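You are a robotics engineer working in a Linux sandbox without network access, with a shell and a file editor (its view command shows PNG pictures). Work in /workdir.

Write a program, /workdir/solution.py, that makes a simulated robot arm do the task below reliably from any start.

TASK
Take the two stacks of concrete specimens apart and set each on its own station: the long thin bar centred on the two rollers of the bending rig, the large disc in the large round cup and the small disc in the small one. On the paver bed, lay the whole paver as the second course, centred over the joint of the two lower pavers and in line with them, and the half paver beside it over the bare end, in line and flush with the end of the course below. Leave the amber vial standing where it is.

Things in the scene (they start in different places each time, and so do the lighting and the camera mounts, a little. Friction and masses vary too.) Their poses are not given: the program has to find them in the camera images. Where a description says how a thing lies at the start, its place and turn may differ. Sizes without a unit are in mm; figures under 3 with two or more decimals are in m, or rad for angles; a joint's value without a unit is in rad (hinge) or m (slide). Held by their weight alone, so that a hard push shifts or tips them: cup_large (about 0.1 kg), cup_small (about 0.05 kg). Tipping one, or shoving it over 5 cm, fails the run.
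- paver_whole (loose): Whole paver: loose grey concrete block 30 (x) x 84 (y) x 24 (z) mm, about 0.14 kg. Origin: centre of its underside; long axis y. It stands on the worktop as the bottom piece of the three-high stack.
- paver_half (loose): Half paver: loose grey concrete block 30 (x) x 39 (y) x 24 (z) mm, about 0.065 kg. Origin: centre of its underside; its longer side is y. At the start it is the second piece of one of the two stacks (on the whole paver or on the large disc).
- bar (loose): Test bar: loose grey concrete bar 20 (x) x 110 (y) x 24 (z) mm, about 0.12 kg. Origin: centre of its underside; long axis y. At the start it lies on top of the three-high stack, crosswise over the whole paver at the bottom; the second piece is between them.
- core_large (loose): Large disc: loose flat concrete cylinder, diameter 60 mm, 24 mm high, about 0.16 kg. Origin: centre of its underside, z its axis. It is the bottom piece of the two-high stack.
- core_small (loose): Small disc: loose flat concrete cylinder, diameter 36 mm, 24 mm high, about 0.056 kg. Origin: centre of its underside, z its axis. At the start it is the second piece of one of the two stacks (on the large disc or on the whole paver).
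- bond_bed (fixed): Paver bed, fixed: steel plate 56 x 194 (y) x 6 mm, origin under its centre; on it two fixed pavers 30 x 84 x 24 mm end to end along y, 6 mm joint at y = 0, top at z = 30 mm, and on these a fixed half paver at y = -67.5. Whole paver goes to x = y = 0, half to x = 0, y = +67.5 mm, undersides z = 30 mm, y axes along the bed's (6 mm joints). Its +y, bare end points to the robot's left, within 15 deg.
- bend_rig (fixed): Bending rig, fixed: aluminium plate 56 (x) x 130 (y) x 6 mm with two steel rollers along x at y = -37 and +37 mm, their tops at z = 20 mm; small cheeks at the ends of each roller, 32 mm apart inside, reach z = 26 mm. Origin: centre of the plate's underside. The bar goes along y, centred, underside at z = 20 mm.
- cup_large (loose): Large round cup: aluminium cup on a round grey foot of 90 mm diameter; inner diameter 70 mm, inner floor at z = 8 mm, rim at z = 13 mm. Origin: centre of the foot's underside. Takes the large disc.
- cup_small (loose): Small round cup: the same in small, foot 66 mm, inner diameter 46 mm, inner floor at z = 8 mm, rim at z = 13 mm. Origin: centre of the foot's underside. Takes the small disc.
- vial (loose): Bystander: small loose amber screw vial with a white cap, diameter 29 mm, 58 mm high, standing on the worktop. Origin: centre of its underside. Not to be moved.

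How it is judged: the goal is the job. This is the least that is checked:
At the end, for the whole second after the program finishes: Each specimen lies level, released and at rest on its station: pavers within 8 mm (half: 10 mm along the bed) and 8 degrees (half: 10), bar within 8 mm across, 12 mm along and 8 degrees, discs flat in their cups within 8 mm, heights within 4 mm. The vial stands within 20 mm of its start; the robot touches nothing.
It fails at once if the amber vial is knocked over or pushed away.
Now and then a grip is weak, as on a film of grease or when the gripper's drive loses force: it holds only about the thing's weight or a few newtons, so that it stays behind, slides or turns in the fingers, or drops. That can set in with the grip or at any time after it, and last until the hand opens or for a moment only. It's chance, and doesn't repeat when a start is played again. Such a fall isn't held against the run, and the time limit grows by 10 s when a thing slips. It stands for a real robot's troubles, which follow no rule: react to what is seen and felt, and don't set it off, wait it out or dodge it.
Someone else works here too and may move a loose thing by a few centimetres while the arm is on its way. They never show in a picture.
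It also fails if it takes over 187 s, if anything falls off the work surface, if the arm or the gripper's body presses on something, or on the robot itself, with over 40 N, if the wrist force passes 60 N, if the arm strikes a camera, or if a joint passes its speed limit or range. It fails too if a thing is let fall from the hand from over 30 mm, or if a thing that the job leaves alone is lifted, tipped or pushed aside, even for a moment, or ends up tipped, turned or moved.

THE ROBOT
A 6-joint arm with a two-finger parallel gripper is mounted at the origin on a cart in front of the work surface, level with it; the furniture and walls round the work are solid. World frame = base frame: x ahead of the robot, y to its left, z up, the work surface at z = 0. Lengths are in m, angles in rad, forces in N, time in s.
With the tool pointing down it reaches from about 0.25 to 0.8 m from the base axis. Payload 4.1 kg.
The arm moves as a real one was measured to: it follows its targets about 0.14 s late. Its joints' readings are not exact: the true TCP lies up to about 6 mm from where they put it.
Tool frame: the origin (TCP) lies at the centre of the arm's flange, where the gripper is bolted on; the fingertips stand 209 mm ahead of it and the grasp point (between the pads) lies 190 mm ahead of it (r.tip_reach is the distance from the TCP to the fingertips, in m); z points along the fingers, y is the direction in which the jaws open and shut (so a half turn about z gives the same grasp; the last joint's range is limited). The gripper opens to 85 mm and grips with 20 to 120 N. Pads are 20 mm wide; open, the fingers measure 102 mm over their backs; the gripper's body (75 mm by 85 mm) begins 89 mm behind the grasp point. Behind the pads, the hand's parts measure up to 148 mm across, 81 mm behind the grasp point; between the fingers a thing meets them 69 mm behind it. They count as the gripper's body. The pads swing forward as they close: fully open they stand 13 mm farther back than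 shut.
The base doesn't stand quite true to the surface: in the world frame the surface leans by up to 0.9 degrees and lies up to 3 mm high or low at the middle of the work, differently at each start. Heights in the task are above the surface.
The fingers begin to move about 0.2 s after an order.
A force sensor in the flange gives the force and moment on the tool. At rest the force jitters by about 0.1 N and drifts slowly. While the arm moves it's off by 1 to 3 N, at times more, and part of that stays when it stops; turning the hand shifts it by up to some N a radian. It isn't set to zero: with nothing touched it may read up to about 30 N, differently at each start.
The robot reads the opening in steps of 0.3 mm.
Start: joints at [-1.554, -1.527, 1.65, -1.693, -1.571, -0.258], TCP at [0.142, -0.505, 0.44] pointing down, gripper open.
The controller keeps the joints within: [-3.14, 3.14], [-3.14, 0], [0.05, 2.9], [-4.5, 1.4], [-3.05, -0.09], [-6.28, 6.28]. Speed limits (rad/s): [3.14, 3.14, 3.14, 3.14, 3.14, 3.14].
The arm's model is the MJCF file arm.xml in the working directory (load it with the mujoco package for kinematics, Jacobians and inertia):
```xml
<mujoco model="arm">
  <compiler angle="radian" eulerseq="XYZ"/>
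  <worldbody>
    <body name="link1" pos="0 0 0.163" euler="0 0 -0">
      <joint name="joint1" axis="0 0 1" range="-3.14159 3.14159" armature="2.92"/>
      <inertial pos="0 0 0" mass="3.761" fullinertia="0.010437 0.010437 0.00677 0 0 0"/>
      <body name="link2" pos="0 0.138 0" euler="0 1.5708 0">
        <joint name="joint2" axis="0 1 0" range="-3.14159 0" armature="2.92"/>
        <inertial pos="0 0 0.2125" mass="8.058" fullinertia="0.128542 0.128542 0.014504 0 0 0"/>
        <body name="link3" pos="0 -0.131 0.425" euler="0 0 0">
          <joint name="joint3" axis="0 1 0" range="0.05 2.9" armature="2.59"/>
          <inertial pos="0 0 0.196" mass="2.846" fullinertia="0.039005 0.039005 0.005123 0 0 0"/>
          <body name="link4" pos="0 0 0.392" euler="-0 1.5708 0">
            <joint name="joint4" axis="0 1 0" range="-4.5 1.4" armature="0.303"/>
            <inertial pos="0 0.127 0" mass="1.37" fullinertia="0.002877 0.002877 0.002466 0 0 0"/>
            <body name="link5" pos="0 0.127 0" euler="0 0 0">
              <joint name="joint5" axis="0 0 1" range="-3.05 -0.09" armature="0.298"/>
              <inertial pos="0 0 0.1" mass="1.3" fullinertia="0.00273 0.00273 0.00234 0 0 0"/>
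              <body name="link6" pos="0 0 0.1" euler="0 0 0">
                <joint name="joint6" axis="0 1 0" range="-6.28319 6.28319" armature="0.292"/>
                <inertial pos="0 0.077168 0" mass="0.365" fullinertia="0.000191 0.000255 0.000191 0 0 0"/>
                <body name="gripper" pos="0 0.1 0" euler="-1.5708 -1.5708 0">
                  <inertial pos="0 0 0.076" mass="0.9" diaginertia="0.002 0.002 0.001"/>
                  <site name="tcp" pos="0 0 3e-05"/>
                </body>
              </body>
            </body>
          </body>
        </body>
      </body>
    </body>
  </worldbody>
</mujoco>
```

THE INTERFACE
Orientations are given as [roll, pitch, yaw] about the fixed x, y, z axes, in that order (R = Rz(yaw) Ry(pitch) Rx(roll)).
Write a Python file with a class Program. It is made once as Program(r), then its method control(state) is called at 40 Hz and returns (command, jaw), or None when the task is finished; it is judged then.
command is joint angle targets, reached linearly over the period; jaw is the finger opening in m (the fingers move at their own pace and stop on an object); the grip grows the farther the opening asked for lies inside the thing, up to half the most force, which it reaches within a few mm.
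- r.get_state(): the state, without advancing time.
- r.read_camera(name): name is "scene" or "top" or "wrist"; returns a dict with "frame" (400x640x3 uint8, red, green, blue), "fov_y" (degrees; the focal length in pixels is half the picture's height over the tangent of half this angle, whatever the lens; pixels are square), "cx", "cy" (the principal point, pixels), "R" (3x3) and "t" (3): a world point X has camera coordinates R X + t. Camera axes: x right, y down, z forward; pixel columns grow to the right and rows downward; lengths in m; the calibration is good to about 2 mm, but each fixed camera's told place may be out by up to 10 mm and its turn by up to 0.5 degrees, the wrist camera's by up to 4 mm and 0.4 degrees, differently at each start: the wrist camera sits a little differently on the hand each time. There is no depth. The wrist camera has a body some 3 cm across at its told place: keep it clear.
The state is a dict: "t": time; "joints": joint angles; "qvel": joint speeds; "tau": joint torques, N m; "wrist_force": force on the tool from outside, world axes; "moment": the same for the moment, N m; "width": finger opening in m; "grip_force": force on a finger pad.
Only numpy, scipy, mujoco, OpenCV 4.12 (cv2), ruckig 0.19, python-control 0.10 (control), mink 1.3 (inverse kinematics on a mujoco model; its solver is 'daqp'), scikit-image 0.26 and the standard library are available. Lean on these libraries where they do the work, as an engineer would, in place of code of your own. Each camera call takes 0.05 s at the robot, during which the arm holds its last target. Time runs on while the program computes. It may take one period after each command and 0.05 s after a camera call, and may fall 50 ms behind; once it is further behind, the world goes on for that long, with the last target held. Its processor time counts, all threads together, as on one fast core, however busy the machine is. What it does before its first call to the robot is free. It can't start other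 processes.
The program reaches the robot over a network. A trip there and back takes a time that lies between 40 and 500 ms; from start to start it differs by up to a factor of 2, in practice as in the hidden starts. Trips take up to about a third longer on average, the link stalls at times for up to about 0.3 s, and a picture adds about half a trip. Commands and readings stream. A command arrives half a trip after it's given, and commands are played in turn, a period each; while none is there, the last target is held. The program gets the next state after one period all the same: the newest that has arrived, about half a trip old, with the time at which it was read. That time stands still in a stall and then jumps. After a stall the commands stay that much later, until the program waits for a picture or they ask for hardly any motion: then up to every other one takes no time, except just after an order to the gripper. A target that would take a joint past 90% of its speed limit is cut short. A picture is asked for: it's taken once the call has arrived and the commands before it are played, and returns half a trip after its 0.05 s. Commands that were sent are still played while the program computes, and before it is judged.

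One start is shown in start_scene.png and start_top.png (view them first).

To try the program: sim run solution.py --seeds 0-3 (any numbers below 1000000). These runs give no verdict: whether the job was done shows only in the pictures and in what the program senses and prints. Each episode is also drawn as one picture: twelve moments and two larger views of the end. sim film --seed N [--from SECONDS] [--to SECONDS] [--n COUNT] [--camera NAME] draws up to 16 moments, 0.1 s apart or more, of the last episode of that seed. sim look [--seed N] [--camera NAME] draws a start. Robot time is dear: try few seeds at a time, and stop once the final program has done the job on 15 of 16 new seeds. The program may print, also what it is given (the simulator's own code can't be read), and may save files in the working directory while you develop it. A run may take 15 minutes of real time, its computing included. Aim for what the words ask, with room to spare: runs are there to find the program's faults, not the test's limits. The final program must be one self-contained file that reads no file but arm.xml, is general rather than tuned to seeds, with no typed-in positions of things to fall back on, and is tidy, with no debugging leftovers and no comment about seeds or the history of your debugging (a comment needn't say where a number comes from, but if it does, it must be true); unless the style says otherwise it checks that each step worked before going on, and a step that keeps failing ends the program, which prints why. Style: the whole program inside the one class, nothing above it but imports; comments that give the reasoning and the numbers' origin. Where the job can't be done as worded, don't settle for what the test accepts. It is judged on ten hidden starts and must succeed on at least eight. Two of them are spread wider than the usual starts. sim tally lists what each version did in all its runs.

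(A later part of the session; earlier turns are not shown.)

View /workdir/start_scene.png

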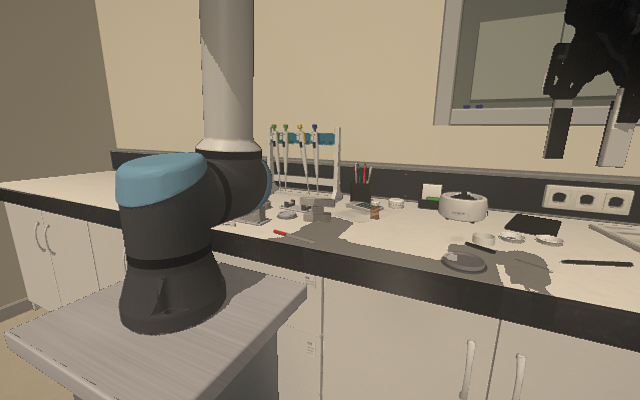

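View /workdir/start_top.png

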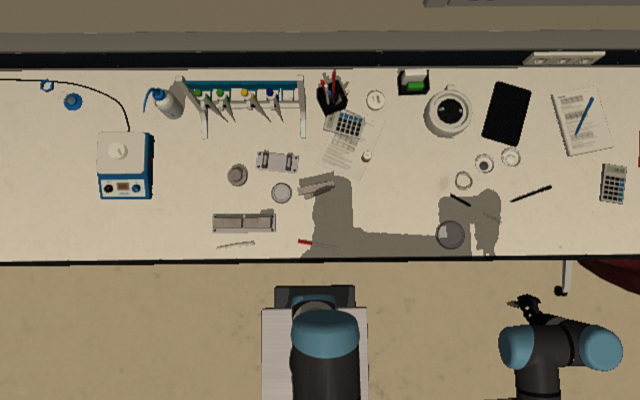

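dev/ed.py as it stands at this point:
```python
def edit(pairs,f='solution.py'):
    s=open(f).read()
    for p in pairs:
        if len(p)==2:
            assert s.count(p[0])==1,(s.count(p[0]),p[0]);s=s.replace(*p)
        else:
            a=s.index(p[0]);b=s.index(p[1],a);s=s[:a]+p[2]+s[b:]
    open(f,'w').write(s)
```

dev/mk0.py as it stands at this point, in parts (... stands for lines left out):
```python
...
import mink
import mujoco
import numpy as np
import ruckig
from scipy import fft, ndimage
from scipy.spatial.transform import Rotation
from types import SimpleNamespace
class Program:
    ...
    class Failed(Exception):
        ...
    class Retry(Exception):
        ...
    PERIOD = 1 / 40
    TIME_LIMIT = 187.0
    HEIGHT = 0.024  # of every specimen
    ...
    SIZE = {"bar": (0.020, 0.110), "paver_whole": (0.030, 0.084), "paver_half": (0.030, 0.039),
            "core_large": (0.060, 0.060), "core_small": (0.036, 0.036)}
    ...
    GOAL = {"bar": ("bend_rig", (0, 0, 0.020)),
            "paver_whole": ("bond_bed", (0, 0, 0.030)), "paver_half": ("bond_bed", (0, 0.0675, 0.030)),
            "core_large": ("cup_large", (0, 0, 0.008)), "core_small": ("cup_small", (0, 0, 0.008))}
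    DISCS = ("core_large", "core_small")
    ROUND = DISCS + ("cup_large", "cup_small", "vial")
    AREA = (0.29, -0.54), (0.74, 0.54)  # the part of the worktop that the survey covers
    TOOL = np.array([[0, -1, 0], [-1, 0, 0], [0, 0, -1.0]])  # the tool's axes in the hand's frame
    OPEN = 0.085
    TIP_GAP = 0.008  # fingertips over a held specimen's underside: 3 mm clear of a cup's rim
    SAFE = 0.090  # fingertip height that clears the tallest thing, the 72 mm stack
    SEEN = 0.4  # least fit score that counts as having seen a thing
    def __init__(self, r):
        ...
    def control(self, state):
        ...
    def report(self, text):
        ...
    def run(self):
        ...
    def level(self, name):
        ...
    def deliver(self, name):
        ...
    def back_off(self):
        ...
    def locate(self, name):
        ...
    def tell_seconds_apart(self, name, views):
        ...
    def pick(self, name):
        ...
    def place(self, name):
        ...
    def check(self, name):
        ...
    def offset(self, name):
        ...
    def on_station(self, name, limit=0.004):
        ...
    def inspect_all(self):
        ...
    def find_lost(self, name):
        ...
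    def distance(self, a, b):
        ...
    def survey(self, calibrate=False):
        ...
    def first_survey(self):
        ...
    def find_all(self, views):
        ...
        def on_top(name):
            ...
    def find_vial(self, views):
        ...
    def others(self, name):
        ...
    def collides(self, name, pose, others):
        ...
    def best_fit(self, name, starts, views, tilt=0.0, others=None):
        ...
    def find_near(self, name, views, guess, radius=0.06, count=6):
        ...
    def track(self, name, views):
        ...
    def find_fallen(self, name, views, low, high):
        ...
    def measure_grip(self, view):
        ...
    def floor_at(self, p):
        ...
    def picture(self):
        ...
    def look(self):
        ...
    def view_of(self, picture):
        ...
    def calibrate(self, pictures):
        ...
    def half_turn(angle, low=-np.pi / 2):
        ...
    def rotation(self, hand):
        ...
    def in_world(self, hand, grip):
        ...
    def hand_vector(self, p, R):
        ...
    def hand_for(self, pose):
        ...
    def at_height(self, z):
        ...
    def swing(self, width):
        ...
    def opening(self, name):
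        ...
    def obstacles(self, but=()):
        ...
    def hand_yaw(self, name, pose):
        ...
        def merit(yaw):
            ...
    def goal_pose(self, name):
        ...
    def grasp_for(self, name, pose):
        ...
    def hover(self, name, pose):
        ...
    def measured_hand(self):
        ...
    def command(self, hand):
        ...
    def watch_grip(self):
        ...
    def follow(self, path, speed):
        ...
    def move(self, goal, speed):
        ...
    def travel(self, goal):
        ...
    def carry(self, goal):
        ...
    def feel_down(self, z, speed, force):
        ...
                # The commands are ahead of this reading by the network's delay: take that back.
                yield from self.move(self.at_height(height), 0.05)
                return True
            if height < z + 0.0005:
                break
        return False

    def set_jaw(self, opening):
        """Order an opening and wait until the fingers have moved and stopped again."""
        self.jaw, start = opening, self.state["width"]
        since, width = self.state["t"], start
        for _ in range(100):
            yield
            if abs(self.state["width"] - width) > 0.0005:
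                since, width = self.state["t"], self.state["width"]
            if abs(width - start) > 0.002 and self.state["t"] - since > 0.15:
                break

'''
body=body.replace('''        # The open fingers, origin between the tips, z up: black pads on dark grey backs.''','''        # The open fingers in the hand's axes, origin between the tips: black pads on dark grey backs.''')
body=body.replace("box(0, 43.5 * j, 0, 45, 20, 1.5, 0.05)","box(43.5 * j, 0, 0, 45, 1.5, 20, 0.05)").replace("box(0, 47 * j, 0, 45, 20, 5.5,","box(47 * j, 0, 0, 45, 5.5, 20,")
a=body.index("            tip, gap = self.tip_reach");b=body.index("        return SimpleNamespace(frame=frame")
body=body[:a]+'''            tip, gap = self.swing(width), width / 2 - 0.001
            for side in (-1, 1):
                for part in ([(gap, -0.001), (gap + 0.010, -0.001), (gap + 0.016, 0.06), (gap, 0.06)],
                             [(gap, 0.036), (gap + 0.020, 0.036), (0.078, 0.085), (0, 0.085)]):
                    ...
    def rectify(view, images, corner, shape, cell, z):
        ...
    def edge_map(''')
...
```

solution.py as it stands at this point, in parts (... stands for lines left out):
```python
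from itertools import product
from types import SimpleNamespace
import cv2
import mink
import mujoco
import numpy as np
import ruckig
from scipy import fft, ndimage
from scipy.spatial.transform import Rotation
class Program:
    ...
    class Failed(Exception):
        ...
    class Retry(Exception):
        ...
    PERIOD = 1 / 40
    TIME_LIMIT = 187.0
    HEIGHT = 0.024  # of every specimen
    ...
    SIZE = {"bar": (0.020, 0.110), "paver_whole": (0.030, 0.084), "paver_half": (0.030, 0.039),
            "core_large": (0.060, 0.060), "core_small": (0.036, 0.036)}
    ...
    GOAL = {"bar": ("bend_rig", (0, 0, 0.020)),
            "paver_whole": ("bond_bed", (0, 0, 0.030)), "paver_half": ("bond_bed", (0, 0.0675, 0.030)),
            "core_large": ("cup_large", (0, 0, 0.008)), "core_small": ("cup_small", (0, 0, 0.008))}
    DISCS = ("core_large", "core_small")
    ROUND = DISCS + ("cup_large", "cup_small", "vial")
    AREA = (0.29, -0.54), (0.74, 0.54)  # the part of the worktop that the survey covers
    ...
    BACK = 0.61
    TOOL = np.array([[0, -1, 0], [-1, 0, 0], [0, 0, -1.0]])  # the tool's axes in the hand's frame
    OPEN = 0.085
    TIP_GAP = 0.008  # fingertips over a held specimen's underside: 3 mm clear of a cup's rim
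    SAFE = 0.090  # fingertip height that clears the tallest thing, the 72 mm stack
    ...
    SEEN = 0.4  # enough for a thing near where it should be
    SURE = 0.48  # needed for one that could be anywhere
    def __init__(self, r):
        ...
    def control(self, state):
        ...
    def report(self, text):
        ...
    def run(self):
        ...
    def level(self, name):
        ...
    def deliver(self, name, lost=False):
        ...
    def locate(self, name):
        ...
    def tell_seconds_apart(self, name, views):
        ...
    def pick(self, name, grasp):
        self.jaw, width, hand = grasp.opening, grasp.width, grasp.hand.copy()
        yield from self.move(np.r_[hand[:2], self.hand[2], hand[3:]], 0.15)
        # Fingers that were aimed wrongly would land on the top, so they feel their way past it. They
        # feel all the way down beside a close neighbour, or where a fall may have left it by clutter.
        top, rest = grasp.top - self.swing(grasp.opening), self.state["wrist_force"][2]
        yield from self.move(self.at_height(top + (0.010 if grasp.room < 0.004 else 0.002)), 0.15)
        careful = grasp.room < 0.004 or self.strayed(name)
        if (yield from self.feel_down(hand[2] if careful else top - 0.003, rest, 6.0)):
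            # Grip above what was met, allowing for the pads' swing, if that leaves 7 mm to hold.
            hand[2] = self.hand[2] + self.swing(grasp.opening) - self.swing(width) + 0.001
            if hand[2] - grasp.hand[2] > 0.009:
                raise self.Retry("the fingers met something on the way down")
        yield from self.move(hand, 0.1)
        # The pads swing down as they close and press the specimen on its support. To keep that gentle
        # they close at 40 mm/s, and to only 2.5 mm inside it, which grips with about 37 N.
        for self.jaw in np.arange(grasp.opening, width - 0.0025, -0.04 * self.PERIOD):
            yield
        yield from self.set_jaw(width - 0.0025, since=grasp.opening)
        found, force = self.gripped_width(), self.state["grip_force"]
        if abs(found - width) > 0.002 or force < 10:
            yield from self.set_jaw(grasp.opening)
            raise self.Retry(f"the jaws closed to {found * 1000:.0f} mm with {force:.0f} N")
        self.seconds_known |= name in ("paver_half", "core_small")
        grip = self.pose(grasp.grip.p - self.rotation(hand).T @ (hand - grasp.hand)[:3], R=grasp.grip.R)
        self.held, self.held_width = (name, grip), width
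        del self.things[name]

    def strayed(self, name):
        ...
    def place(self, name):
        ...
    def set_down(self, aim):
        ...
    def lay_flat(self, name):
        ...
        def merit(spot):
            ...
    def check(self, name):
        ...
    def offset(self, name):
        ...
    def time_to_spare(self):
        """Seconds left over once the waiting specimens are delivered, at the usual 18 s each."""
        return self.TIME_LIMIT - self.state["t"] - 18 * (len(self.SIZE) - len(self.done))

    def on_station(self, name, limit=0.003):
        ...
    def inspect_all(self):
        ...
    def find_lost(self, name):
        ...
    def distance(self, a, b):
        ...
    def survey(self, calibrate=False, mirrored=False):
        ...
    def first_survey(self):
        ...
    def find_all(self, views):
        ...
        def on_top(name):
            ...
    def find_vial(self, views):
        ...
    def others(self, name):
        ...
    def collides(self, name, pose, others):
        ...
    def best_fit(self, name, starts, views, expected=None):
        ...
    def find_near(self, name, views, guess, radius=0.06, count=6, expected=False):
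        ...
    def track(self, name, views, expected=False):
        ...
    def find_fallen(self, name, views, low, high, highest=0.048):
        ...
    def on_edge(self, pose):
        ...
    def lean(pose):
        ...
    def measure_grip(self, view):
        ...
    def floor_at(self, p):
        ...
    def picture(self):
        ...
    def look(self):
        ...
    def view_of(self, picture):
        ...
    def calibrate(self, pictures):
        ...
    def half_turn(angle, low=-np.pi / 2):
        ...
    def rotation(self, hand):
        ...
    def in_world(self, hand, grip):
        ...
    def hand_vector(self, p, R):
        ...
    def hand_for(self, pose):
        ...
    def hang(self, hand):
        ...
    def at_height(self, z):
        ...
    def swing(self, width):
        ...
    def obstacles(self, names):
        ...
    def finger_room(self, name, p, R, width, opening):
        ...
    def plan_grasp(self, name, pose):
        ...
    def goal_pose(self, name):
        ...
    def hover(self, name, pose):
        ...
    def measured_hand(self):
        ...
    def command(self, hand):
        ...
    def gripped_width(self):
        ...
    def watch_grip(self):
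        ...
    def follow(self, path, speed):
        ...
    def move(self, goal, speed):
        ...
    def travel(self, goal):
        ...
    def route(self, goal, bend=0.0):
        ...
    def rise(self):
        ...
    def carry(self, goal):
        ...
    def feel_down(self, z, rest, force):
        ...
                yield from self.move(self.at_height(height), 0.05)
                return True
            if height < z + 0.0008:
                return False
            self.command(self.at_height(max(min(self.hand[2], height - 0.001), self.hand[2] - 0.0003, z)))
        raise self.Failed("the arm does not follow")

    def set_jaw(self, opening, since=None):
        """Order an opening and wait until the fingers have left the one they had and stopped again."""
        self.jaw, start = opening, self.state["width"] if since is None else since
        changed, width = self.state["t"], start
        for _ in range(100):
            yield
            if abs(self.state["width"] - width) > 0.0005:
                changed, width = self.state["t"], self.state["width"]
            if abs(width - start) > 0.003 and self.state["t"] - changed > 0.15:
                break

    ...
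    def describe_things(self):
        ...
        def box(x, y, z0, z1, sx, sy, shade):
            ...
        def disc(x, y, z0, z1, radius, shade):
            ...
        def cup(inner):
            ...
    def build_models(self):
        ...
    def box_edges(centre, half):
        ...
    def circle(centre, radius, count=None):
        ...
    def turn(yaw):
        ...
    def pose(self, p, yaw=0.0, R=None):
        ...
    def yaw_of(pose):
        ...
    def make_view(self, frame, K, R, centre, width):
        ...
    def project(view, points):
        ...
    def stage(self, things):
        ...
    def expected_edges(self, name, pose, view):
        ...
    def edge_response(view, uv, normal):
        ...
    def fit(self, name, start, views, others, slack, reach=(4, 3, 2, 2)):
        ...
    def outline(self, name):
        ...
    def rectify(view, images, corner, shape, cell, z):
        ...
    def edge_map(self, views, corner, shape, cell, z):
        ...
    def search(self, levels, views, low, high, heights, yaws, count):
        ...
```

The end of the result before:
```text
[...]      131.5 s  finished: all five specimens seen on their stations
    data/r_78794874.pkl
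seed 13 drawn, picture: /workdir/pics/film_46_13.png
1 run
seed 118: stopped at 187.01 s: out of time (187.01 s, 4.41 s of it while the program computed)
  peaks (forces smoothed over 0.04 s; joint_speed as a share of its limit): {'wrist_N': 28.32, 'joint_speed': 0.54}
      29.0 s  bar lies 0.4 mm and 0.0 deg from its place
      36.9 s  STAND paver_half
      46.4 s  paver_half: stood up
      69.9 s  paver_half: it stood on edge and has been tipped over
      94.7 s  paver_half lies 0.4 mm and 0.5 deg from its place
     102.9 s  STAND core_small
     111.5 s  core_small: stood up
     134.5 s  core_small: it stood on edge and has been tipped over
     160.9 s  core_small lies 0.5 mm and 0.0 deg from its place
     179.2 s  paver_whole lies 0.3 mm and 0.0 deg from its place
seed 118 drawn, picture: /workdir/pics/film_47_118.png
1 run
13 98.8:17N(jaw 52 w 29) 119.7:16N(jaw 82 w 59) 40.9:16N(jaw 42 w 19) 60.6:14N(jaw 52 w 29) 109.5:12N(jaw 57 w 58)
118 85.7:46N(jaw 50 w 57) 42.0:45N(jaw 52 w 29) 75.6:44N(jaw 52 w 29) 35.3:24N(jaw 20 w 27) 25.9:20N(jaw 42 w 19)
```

```bash
cd /workdir; cat > dev/e11.py <<'EOF'
from ed import edit
edit([
("    def set_jaw(self","    # ---",'''    def set_jaw(self, opening):
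        """Order an opening and wait until the fingers are there, or grip firmly, or get no farther."""
        self.jaw = opening
        changed, width = self.state["t"], self.state["width"]
        for _ in range(160):
            yield
            if abs(self.state["width"] - width) > 0.0005:
                changed, width = self.state["t"], self.state["width"]
            arrived = abs(width - opening) < 0.001 or (width > opening and self.state["grip_force"] > 20)
            # Otherwise only a pause longer than the network's delay and a stall together means a stop.
            if self.state["t"] - changed > (0.1 if arrived else 1.2):
                break

'''),
(", since=grasp.opening)",")"),
("at the usual 18 s each","at the usual 20 s each"),("- 18 * (len","- 20 * (len"),
("or self.strayed(name)","or (self.strayed(name) and self.time_to_spare() > 10)"),
])
EOF
python dev/e11.py; cat -n solution.py | sed -n 1,700p
```

```text
     1	from itertools import product
     2	from types import SimpleNamespace
     3	
     4	import cv2
     5	import mink
     6	import mujoco
     7	import numpy as np
     8	import ruckig
     9	from scipy import fft, ndimage
    10	from scipy.spatial.transform import Rotation
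    11	
    12	
    13	class Program:
    14	    """Takes the two stacks apart and sets each specimen on its station.
    15	
    16	    Everything is measured with the wrist camera, by fitting edge models of the known shapes. The
    17	    arm's position error is then much the same for the camera as for the fingers and drops out, and
    18	    the camera's place on the hand is measured from the fingers in its own picture. Each specimen is
    19	    looked at again just before it is gripped, its station just before it is set down, and the two
    20	    together afterwards; what is not right is done again.
    21	
    22	    The job is written as generators: each yield is one control period. The hand's pose is the vector
    23	    (x, y, z of the shut fingertips, tilt about x, tilt about y, yaw), with the axes of a held specimen:
    24	    x across the jaws, y along them, z up. The camera is on the -y side.
    25	    """
    26	
    27	    class Failed(Exception):
    28	        """A step that kept failing; it ends the program."""
    29	
    30	    class Retry(Exception):
    31	        """A step that failed in a way that another attempt may put right."""
    32	
    33	    PERIOD = 1 / 40
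    34	    TIME_LIMIT = 187.0
    35	    HEIGHT = 0.024  # of every specimen
    36	    # Width (across the jaws) and length of each specimen.
    37	    SIZE = {"bar": (0.020, 0.110), "paver_whole": (0.030, 0.084), "paver_half": (0.030, 0.039),
    38	            "core_large": (0.060, 0.060), "core_small": (0.036, 0.036)}
    39	    # Each specimen's station, and where its origin belongs in the station's frame.
    40	    GOAL = {"bar": ("bend_rig", (0, 0, 0.020)),
    41	            "paver_whole": ("bond_bed", (0, 0, 0.030)), "paver_half": ("bond_bed", (0, 0.0675, 0.030)),
    42	            "core_large": ("cup_large", (0, 0, 0.008)), "core_small": ("cup_small", (0, 0, 0.008))}
    43	    DISCS = ("core_large", "core_small")
    44	    ROUND = DISCS + ("cup_large", "cup_small", "vial")
    45	    AREA = (0.29, -0.54), (0.74, 0.54)  # the part of the worktop that the survey covers
    46	    # Tall equipment lines the back of the bench. Up to this x the hand (74 mm each side) clears it
    47	    # whichever way it is turned, so the hand goes farther only to reach a thing, and straight in.
    48	    BACK = 0.61
    49	    TOOL = np.array([[0, -1, 0], [-1, 0, 0], [0, 0, -1.0]])  # the tool's axes in the hand's frame
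    50	    OPEN = 0.085
    51	    TIP_GAP = 0.008  # fingertips over a held specimen's underside: 3 mm clear of a cup's rim
    52	    SAFE = 0.090  # fingertip height that clears the tallest thing, the 72 mm stack
    53	    # Fit scores. In recorded pictures true poses scored 0.5 to 0.9 and an empty station up to 0.4.
    54	    SEEN = 0.4  # enough for a thing near where it should be
    55	    SURE = 0.48  # needed for one that could be anywhere
    56	
    57	    def __init__(self, r):
    58	        self.r = r
    59	        self.build_models()
    60	        self.arm = mink.Configuration(mujoco.MjModel.from_xml_path("arm.xml"))
    61	        self.tcp_task = mink.FrameTask("tcp", "site", position_cost=1.0, orientation_cost=1.0)
    62	        self.limits = [mink.ConfigurationLimit(self.arm.model)]
    63	        self.state = r.get_state()
    64	        self.joints = np.array(self.state["joints"])
    65	        self.hand = self.measured_hand()
    66	        self.jaw = self.OPEN
    67	        self.things = {}  # name -> believed pose, of all that is not in the hand
    68	        self.floor = np.zeros(3)  # the worktop: z = floor @ (1, x - 0.5, y)
    69	        self.stack_places = None
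    70	        self.done = set()
    71	        self.held = self.held_width = None  # (name, pose in the hand), and its width across the jaws
    72	        self.seconds_known = False  # whether a grip has confirmed which second piece is which
    73	        self.mount_p = self.mount_R = self.mount_error = None
    74	        self.job = self.run()
    75	
    76	    def control(self, state):
    77	        self.state = state
    78	        try:
    79	            next(self.job)
    80	        except StopIteration:
    81	            return None
    82	        return self.joints, self.jaw
    83	
    84	    def report(self, text):
    85	        print(f"{self.state['t']:6.1f} s  {text}")
    86	
    87	    # ------------------------------------------------------------------ the job
    88	
    89	    def run(self):
    90	        try:
    91	            yield from self.first_survey()
    92	            while len(self.done) < len(self.SIZE):
    93	                # Always the highest specimen next, so nothing lies on the one that is taken.
    94	                yield from self.deliver(max((n for n in self.SIZE if n not in self.done), key=self.level))
    95	            for name in (yield from self.inspect_all()):
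    96	                yield from self.deliver(name, lost=True)
    97	            self.report("finished: all five specimens seen on their stations")
    98	        except self.Failed as reason:
    99	            self.report(f"giving up: {reason}")
   100	
   101	    def level(self, name):
   102	        p = self.things[name].p
   103	        return round((p[2] - self.floor_at(p)) / 0.012)
   104	
   105	    def deliver(self, name, lost=False):
   106	        """Bring one specimen to its station, trying again after a slip, a bump or a bad landing."""
   107	        self.done.discard(name)
   108	        for _ in range(6):
   109	            try:
   110	                if lost:
   111	                    yield from self.find_lost(name)
   112	                    if self.on_edge(self.things[name]):
   113	                        yield from self.lay_flat(name)
   114	                        raise self.Retry("it stood on edge and has been tipped over")
   115	                    if self.on_station(name):
   116	                        break
   117	                name = yield from self.locate(name)
   118	                yield from self.pick(name, self.plan_grasp(name, self.things[name]))
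   119	                yield from self.place(name)
   120	                yield from self.check(name)
   121	                break
   122	            except self.Retry as reason:
   123	                self.report(f"{name}: {reason}")
   124	                yield from self.rise()
   125	                lost = True
   126	        else:
   127	            raise self.Failed(f"six attempts at {name} went wrong")
   128	        self.done.add(name)
   129	        shift, turn = self.offset(name)
   130	        self.report(f"{name} lies {np.hypot(*shift[:2]) * 1000:.1f} mm and {np.degrees(abs(turn)):.1f} deg from its place")
   131	
   132	    def locate(self, name):
   133	        """Measure a specimen from one side and then from right above it, where the hand stays.
   134	
   135	        The side view shows upright faces, which is all that tells grey from the grey beneath it.
   136	        Returns the name: the two second pieces swap if the survey had them the wrong way round.
   137	        """
   138	        for _ in range(3):
   139	            pose = self.things[name]
   140	            over = self.hover(name, pose)
   141	            aside = over.copy()
   142	            aside[:3] += self.turn(over[5]) @ [0, 0.045, 0.010] + [-0.08 if pose.p[0] > 0.46 else 0.08, 0, 0]
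   143	            self.jaw = self.OPEN
   144	            yield from self.travel(aside)
   145	            side = yield from self.look()
   146	            self.track(name, [side])
   147	            self.jaw = self.plan_grasp(name, self.things[name]).opening
   148	            yield from self.travel(self.hover(name, self.things[name]))
   149	            top = yield from self.look()
   150	            name = self.tell_seconds_apart(name, [side, top])
   151	            both = self.track(name, [side, top])
   152	            # If it was moved between the two pictures, the last one alone shows it better elsewhere.
   153	            here = self.fit(name, both, [top], self.others(name), np.zeros(6), (2,))
   154	            alone = self.find_near(name, [top], both)
   155	            moved = np.linalg.norm((alone.p - both.p)[:2]) > 0.006 and alone.score > max(here.score + 0.15, self.SEEN)
   156	            if moved:
   157	                self.report(f"{name} has moved")
   158	                self.track(name, [top])
   159	            elif both.score > self.SEEN:
   160	                return name
   161	            else:
   162	                break
   163	        raise self.Retry("not seen where it was")
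   164	
   165	    def tell_seconds_apart(self, name, views):
   166	        pair = {"paver_half": "core_small", "core_small": "paver_half"}
   167	        if self.seconds_known or name not in pair:
   168	            return name
   169	        pose, other = self.things[name], pair[name]
   170	        elsewhere = self.things.pop(other)
   171	        score = self.find_near(name, views, pose).score
   172	        del self.things[name]
   173	        if self.find_near(other, views, pose).score > max(score + 0.1, self.SEEN):
   174	            name, other = other, name
   175	        self.things[name], self.things[other] = pose, elsewhere
   176	        return name
   177	
   178	    def pick(self, name, grasp):
   179	        self.jaw, width, hand = grasp.opening, grasp.width, grasp.hand.copy()
   180	        yield from self.move(np.r_[hand[:2], self.hand[2], hand[3:]], 0.15)
   181	        # Fingers that were aimed wrongly would land on the top, so they feel their way past it. They
   182	        # feel all the way down beside a close neighbour, or where a fall may have left it by clutter.
   183	        top, rest = grasp.top - self.swing(grasp.opening), self.state["wrist_force"][2]
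   184	        yield from self.move(self.at_height(top + (0.010 if grasp.room < 0.004 else 0.002)), 0.15)
   185	        careful = grasp.room < 0.004 or (self.strayed(name) and self.time_to_spare() > 10)
   186	        if (yield from self.feel_down(hand[2] if careful else top - 0.003, rest, 6.0)):
   187	            # Grip above what was met, allowing for the pads' swing, if that leaves 7 mm to hold.
   188	            hand[2] = self.hand[2] + self.swing(grasp.opening) - self.swing(width) + 0.001
   189	            if hand[2] - grasp.hand[2] > 0.009:
   190	                raise self.Retry("the fingers met something on the way down")
   191	        yield from self.move(hand, 0.1)
   192	        # The pads swing down as they close and press the specimen on its support. To keep that gentle
   193	        # they close at 40 mm/s, and to only 2.5 mm inside it, which grips with about 37 N.
   194	        for self.jaw in np.arange(grasp.opening, width - 0.0025, -0.04 * self.PERIOD):
   195	            yield
   196	        yield from self.set_jaw(width - 0.0025)
   197	        found, force = self.gripped_width(), self.state["grip_force"]
   198	        if abs(found - width) > 0.002 or force < 10:
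   199	            yield from self.set_jaw(grasp.opening)
   200	            raise self.Retry(f"the jaws closed to {found * 1000:.0f} mm with {force:.0f} N")
   201	        self.seconds_known |= name in ("paver_half", "core_small")
   202	        grip = self.pose(grasp.grip.p - self.rotation(hand).T @ (hand - grasp.hand)[:3], R=grasp.grip.R)
   203	        self.held, self.held_width = (name, grip), width
   204	        del self.things[name]
   205	
   206	    def strayed(self, name):
   207	        """Whether a specimen lies low down, away from where the stacks stood."""
   208	        p = self.things[name].p
   209	        return p[2] - self.floor_at(p) < 0.04 and np.linalg.norm(self.stack_places - p[:2], axis=1).min() > 0.04
   210	
   211	    def place(self, name):
   212	        station = self.GOAL[name][0]
   213	        # The long stations show round the specimen; a cup is seen whole only from beside it.
   214	        standoff = np.array([0, 0.045 if name in self.DISCS else 0, 0.016])
   215	        for _ in range(4):
   216	            aim = self.hand_for(self.goal_pose(name))
   217	            x = aim[0]
   218	            aim[:3] += self.turn(aim[5]) @ standoff
   219	            # At the back of the bench there is no room beyond the cup: look from higher up instead.
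   220	            aim[:3] += max(aim[0] - max(x, self.BACK), 0) * np.array([-1, 0, 0.6])
   221	            yield from self.carry(aim)
   222	            view = yield from self.look()
   223	            self.measure_grip(view)
   224	            before = self.things[station]
   225	            after = self.track(station, [view])
   226	            if after.score < self.SEEN:
   227	                standoff += [0, 0.025, 0.020]
   228	            elif np.linalg.norm(after.p - before.p) < 0.012:
   229	                break
   230	            else:
   231	                self.report(f"{station} has moved")
   232	        else:
   233	            raise self.Failed(f"{station} cannot be found")
   234	        yield from self.set_down(self.hand_for(self.goal_pose(name)))
   235	
   236	    def set_down(self, aim):
   237	        """Lower the held specimen until it touches, which is expected at this hand pose, and let go."""
   238	        (name, grip), width = self.held, self.held_width
   239	        yield from self.move(np.r_[aim[:2], self.hand[2], aim[3:]], 0.15)
   240	        # Under a light grip (about 10 N), a specimen that lands early slides and cannot jam the arm.
   241	        self.jaw, rest = width - 0.0006, self.state["wrist_force"][2]
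   242	        yield from self.move(self.at_height(aim[2] + 0.004), 0.08)
   243	        # If nothing is felt by 8 mm past the expected height, the specimen has slid up in the fingers
   244	        # and stands on the station, or the station is elsewhere; the next look tells which.
   245	        yield from self.feel_down(aim[2] - 0.008, rest, 4.0)
   246	        self.things[name], self.held = self.in_world(self.hand, grip), None
   247	        yield from self.set_jaw(min(width + 0.022, self.OPEN))
   248	
   249	    def lay_flat(self, name):
   250	        """Tip over a specimen that stands on edge: lean it on a clear spot and let go.
   251	
   252	        All are 24 mm thick and stand at least 30 mm high, so they topple beyond atan(24 / 30) = 39 deg.
   253	        """
   254	        pose = self.things[name]
   255	        axis = pose.R[:, 2]
   256	        yaw = self.half_turn(np.arctan2(-axis[0], axis[1]), -0.7 * np.pi)
   257	        R, middle = self.turn(yaw), pose.p + axis * self.HEIGHT / 2
   258	        width, _, height = np.ptp(self.edges[name][0] @ pose.R.T @ R, axis=0)
   259	        # The pads must reach just past a disc's widest point, and that suits the half paver too.
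< truncated lines 260-467 >
... "bend_rig"):  # fixed: only the earlier measurement's error to allow for
   468	            yaws, radius = [yaw], 0.014
   469	        starts = self.search(self.outline(name), views, guess.p[:2] - radius, guess.p[:2] + radius, [guess.p[2]], yaws, count)
   470	        starts += [guess] + ([self.pose(guess.p, yaw)] if self.lean(guess) > 0.01 else [])
   471	        return self.best_fit(name, starts, views, guess if expected else None)
   472	
   473	    def track(self, name, views, expected=False):
   474	        """Bring the belief about a thing up to date. The rest of its stack is taken to go with it."""
   475	        before = self.things[name]
   476	        found = self.find_near(name, views, before, expected=expected)
   477	        if found.score < self.SEEN:
   478	            return found
   479	        below = [n for n in self.SIZE if n in self.things and name in self.SIZE and not expected
   480	                 and n not in self.done and self.level(n) < self.level(name) and self.distance(n, name) < 0.02]
   481	        for n in below:
   482	            self.things[n] = self.pose(self.things[n].p + found.p - before.p, R=self.things[n].R)
   483	        self.things[name] = self.best_fit(name, [found], views) if below else found
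   484	        return self.things[name]
   485	
   486	    def find_fallen(self, name, views, low, high, highest=0.048):
   487	        """The best fit on any of the levels a specimen may land on, flat or leaning on something."""
   488	        floor = self.floor_at(np.add(low, high) / 2)
   489	        yaws = [0] if name in self.ROUND else np.radians(np.arange(-90, 90, 5))
   490	        groups = [self.search(self.outline(name), views, low, high, floor + np.array(levels), yaws, 8)
   491	                  for levels in ((0, 0.008), (0.018, 0.026), (0.033, 0.048)) if levels[1] <= highest]
   492	        flat = self.best_fit(name, sum(groups, []), views)
   493	        leans = Rotation.from_rotvec([[0.2, 0, 0], [-0.2, 0, 0], [0, 0.2, 0], [0, -0.2, 0]]).as_matrix()
   494	        middle = np.array([0, 0, self.HEIGHT])  # turning about the top face keeps it where it was found
   495	        starts = [self.pose(pose.p + middle - pose.R @ lean @ middle, R=pose.R @ lean)
   496	                  for pose in [flat] + [group[0] for group in groups] for lean in leans]
   497	        # The short specimens can also land on edge, with either of their other sizes upright.
   498	        width, length = self.SIZE[name]
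   499	        stances = {(length, width): [[0, 1, 0], [0, 0, 1], [1, 0, 0]],
   500	                   (width, length): [[-1, 0, 0], [0, 0, 1], [0, 1, 0]]}
   501	        for (across, height), R in stances.items() if length < 0.07 else ():
   502	            # From above that is an oblong; a disc shows it at its widest, well below its top.
   503	            points, along = (np.vstack(part) for part in zip(*self.box_edges(0, np.array([across, self.HEIGHT, 0]) / 2)))
   504	            outline = [(height * (0.7 if name in self.DISCS else 1), points[:, :2], along[:, :2])]
   505	            for pose in self.search(outline, views, low, high, [floor], np.radians(np.arange(-90, 90, 10)), 10):
   506	                starts.append(self.pose(pose.p + pose.R @ [0, -self.HEIGHT / 2, height / 2], R=pose.R @ R))
   507	        return self.best_fit(name, [flat] + starts, views)
   508	
   509	    def on_edge(self, pose):
   510	        return self.lean(pose) > 1.0
   511	
   512	    @staticmethod
   513	    def lean(pose):
   514	        return np.arccos(min(pose.R[2, 2], 1.0))
   515	
   516	    def measure_grip(self, view):
   517	        """See whether the specimen has slid or turned in the fingers, and allow for it if so."""
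   518	        name, grip = self.held
   519	        others = self.others(name)
   520	        as_gripped = self.fit(name, self.in_world(self.hand, grip), [view], others, [0.001] * 3 + [0.01] * 3)
   521	        fits = []
   522	        for drop in (0, 0.005, 0.010):  # its weight can only draw it down, or swing it
   523	            for pitch in (-0.25, 0, 0.25):
   524	                start = self.pose(grip.p - drop * grip.R[:, 2], R=grip.R @ Rotation.from_euler("x", pitch).as_matrix())
   525	                fits.append(self.fit(name, self.in_world(self.hand, start), [view], others,
   526	                                     [0.0005, 0.001, 0.004, 0.15, 0, 0.01]))
   527	        best = max(fits, key=lambda f: f.score)
   528	        R = self.rotation(self.hand)
   529	        seen = self.pose(R.T @ (best.p - self.hand[:3]), R=R.T @ best.R)
   530	        # From this one viewpoint the measure is good to about 5 mm and 5 degrees.
   531	        shifted = np.linalg.norm(seen.p - grip.p) > 0.006 or self.lean(self.pose(seen.p, R=grip.R.T @ seen.R)) > 0.1
   532	        if shifted and best.score > max(as_gripped.score + 0.15, self.SEEN):
   533	            self.held = name, seen
   534	            self.report(f"{name} has shifted in the fingers")
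   535	
   536	    def floor_at(self, p):
   537	        return self.floor @ [1, p[0] - 0.5, p[1]]
   538	
   539	    # ------------------------------------------------------------------ camera
   540	
   541	    def picture(self):
   542	        """A wrist picture once the arm, which runs 0.14 s late, has come to rest."""
   543	        for _ in range(12):
   544	            yield
   545	            self.watch_grip()
   546	        picture = self.r.read_camera("wrist")
   547	        yield
   548	        self.watch_grip()
   549	        f = picture["frame"].shape[0] / 2 / np.tan(np.radians(picture["fov_y"]) / 2)
   550	        return SimpleNamespace(frame=picture["frame"], R=picture["R"], centre=-picture["R"].T @ picture["t"],
   551	                               K=np.array([[f, 0, picture["cx"]], [0, f, picture["cy"]], [0, 0, 1]]),
   552	                               hand=self.hand.copy(), width=self.state["width"])
   553	
   554	    def look(self):
   555	        return self.view_of((yield from self.picture()))
   556	
   557	    def view_of(self, picture):
   558	        centre = picture.centre + self.rotation(picture.hand) @ self.mount_error
   559	        return self.make_view(picture.frame, picture.K, picture.R, centre, picture.width)
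   560	
   561	    def calibrate(self, pictures):
   562	        """Find how far the camera sits from its told place, from where the open fingers appear."""
   563	        first = pictures[0]
   564	        R = self.rotation(first.hand)
   565	        self.mount_R, told = first.R @ R, R.T @ (first.centre - first.hand[:3])
   566	        # The fingers stay put in the picture while the scene moves, so the brightest of all the
   567	        # pictures shows them against clean worktop. Only their front halves have a simple shape.
   568	        view = self.make_view(np.max([p.frame for p in pictures], 0), first.K, self.mount_R, told, None)
   569	        view.free[312:] = 0
   570	        tips, steps = np.array([0, 0, self.swing(self.OPEN)]), (-0.003, 0, 0.003)
   571	        fits = [self.fit("fingers", self.pose(tips + [x, y, 0]), [view], {}, [0.004] * 3 + [0] * 3, (6, 4, 3, 2, 2, 2))
   572	                for x in steps for y in steps]
   573	        best = max(fits, key=lambda f: f.score)
   574	        if best.score < self.SEEN:
   575	            raise self.Failed("the fingers do not show in the wrist camera")
   576	        self.mount_error = tips - best.p
   577	        self.mount_p = told + self.mount_error
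   578	
   579	    # ------------------------------------------------------------------ hand poses
   580	
   581	    @staticmethod
   582	    def half_turn(angle, low=-np.pi / 2):
   583	        """The angle, give or take half turns, in the range from low upwards."""
   584	        return (angle - low) % np.pi + low
   585	
   586	    def rotation(self, hand):
   587	        return Rotation.from_euler("zxy", [hand[5], hand[3], hand[4]]).as_matrix()
   588	
   589	    def in_world(self, hand, grip):
   590	        R = self.rotation(hand)
   591	        return self.pose(hand[:3] + R @ grip.p, R=R @ grip.R)
   592	
   593	    def hand_vector(self, p, R):
   594	        yaw, tilt_x, tilt_y = Rotation.from_matrix(R).as_euler("zxy")
   595	        return np.r_[p, tilt_x, tilt_y, yaw]
   596	
   597	    def hand_for(self, pose):
   598	        """The hand pose that puts the held specimen at this pose."""
   599	        grip = self.held[1]
   600	        R = pose.R @ grip.R.T
   601	        return self.hand_vector(pose.p - R @ grip.p, R)
   602	
   603	    def hang(self, hand):
   604	        """How far the held specimen reaches below the fingertips, with the hand turned this way."""
   605	        pose = self.in_world(hand, self.held[1])
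   606	        return hand[2] - (self.edges[self.held[0]][0] @ pose.R[2] + pose.p[2]).min()
   607	
   608	    def at_height(self, z):
   609	        return np.r_[self.hand[:2], z, self.hand[3:]]
   610	
   611	    def swing(self, width):
   612	        """How far the fingertips stand back at an opening: 13 mm when open, on an arc."""
   613	        return 0.013 * (max(width, 0) / self.OPEN) ** 2.5
   614	
   615	    def obstacles(self, names):
   616	        """Points on the edges of these things."""
   617	        return np.vstack([self.edges[n][0][::2] @ self.things[n].R.T + self.things[n].p for n in names])
   618	
   619	    def finger_room(self, name, p, R, width, opening):
   620	        """The gap between the other things and the fingers, as they come down to a grasp at p, R."""
   621	        points = self.obstacles(n for n in self.things if n != name)
   622	        x, y, z = ((points - p) @ R - [0, 0, self.swing(width)]).T
   623	        # A finger is 9 mm thick and 22 mm wide; 35 mm up, its linkage stands 13 mm farther out.
   624	        outside = np.abs(x) - opening / 2 - np.where(z > 0.035, 0.022, 0.009)
   625	        return np.hypot(np.maximum(outside, 0), np.maximum(np.abs(y) - 0.011, 0))[z > -0.002].min(initial=1.0)
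   626	
   627	    def plan_grasp(self, name, pose):
   628	        """How to hold a specimen at a pose: across its middle, unless that crowds a neighbour.
   629	
   630	        Returns the hand's pose, the opening to come down with, the specimen's pose in the hand, the
   631	        hand's height on passing its top, and the room left round the fingers.
   632	        """
   633	        width, length = self.SIZE[name]
   634	        tilt = pose.R @ self.turn(-self.yaw_of(pose))
   635	        if name in self.DISCS:
   636	            # A disc can be held any way round. The hand leans 15 deg towards its camera, so that with
   637	            # the camera towards the robot it stays clear of the back of the bench; the camera, 0.13 m
   638	            # out, must also keep away from the robot's base.
   639	            lean, holds = np.radians(15), []
   640	            for yaw in np.radians(np.arange(-120, 46, 15)):
   641	                back = pose.p[0] + max(0.074 * abs(np.cos(yaw)), 0.15 * np.sin(yaw)) - self.BACK - 0.074
   642	                base = 0.27 - np.linalg.norm(pose.p[:2] - 0.13 * self.turn(yaw)[:2, 1])
   643	                holds.append((yaw, 0, 0.001 * abs(yaw) + max(back, base, 0)))
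   644	        else:
   645	            lean, yaw = 0, self.half_turn(self.yaw_of(pose), -0.7 * np.pi)
   646	            holds = [(yaw, along, 0.4 * abs(along)) for along in (0, -0.012, 0.012, -0.025, 0.025)
   647	                     if abs(along) < length / 2 - 0.01]
   648	        leaning, corner = Rotation.from_euler("x", lean).as_matrix(), 0.010 * np.sin(lean)
   649	        plans = []
   650	        for (yaw, along, cost), spare, higher in product(holds, (0.026, 0.012), (0, 0.006)):
   651	            level, opening = tilt @ self.turn(yaw), min(width + spare, self.OPEN)
   652	            R, tips = level @ leaning, np.array([0, along, self.TIP_GAP + higher + corner / 2])
   653	            grip = self.pose([0, 0, self.swing(width)] - leaning.T @ tips, R=leaning.T)
   654	            p = pose.p - R @ grip.p
   655	            room = self.finger_room(name, p, level, width, opening)
   656	            merit = 3 * min(room, 0.006) + 0.2 * min(room, 0.025) - cost - higher - 0.35 * (0.026 - spare)
   657	            plans.append(SimpleNamespace(merit=merit, hand=self.hand_vector(p, R), width=width, opening=opening,
   658	                                         grip=grip, room=room, top=pose.p[2] + self.HEIGHT + corner))
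   659	        return max(plans, key=lambda plan: plan.merit)
   660	
   661	    def goal_pose(self, name):
   662	        """Where the specimen belongs, turned the way that suits the hand."""
   663	        station, place = self.GOAL[name]
   664	        base = self.things[station]
   665	        pose = self.pose(base.p + base.R @ place, R=base.R)
   666	        return self.pose(pose.p, self.plan_grasp(name, pose).hand[5])
   667	
   668	    def hover(self, name, pose):
   669	        """Above everything, and lined up to grip the specimen."""
   670	        hand = self.plan_grasp(name, pose).hand
   671	        return np.r_[hand[:2], max(self.floor_at(hand) + self.SAFE, pose.p[2] + self.HEIGHT + 0.015), hand[3:]]
   672	
   673	    # ------------------------------------------------------------------ motion
   674	
   675	    def measured_hand(self):
   676	        self.arm.update(np.array(self.state["joints"]))
   677	        tcp = self.arm.get_transform_frame_to_world("tcp", "site")
   678	        R = tcp.rotation().as_matrix()
   679	        return self.hand_vector(tcp.translation() + R[:, 2] * self.r.tip_reach, R @ self.TOOL.T)
   680	
   681	    def command(self, hand):
   682	        R = self.rotation(hand) @ self.TOOL
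   683	        self.tcp_task.set_target(mink.SE3.from_rotation_and_translation(
   684	            mink.SO3.from_matrix(R), hand[:3] - R[:, 2] * self.r.tip_reach))
   685	        self.arm.update(self.joints)
   686	        for _ in range(2):
   687	            self.arm.integrate_inplace(mink.solve_ik(self.arm, [self.tcp_task], 1.0, "daqp", 1e-6, limits=self.limits), 1.0)
   688	        if np.linalg.norm(self.tcp_task.compute_error(self.arm)) > 0.005:
   689	            raise self.Failed(f"{np.round(hand[:3], 2)} is out of reach")
   690	        self.hand, self.joints = hand, self.arm.q
   691	
   692	    def gripped_width(self):
   693	        """Width of what is between the fingers; the pads were measured to give 4 mm under 60 N."""
   694	        return self.state["width"] + self.state["grip_force"] * 0.004 / 60
   695	
   696	    def watch_grip(self):
   697	        """When the specimen leaves the fingers, they close up and press on nothing."""
   698	        if self.held and self.state["grip_force"] < 0.5 and self.state["width"] < self.jaw + 0.001:
   699	            (name, grip), self.held = self.held, None
   700	            self.things[name] = self.in_world(self.measured_hand(), grip)
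```

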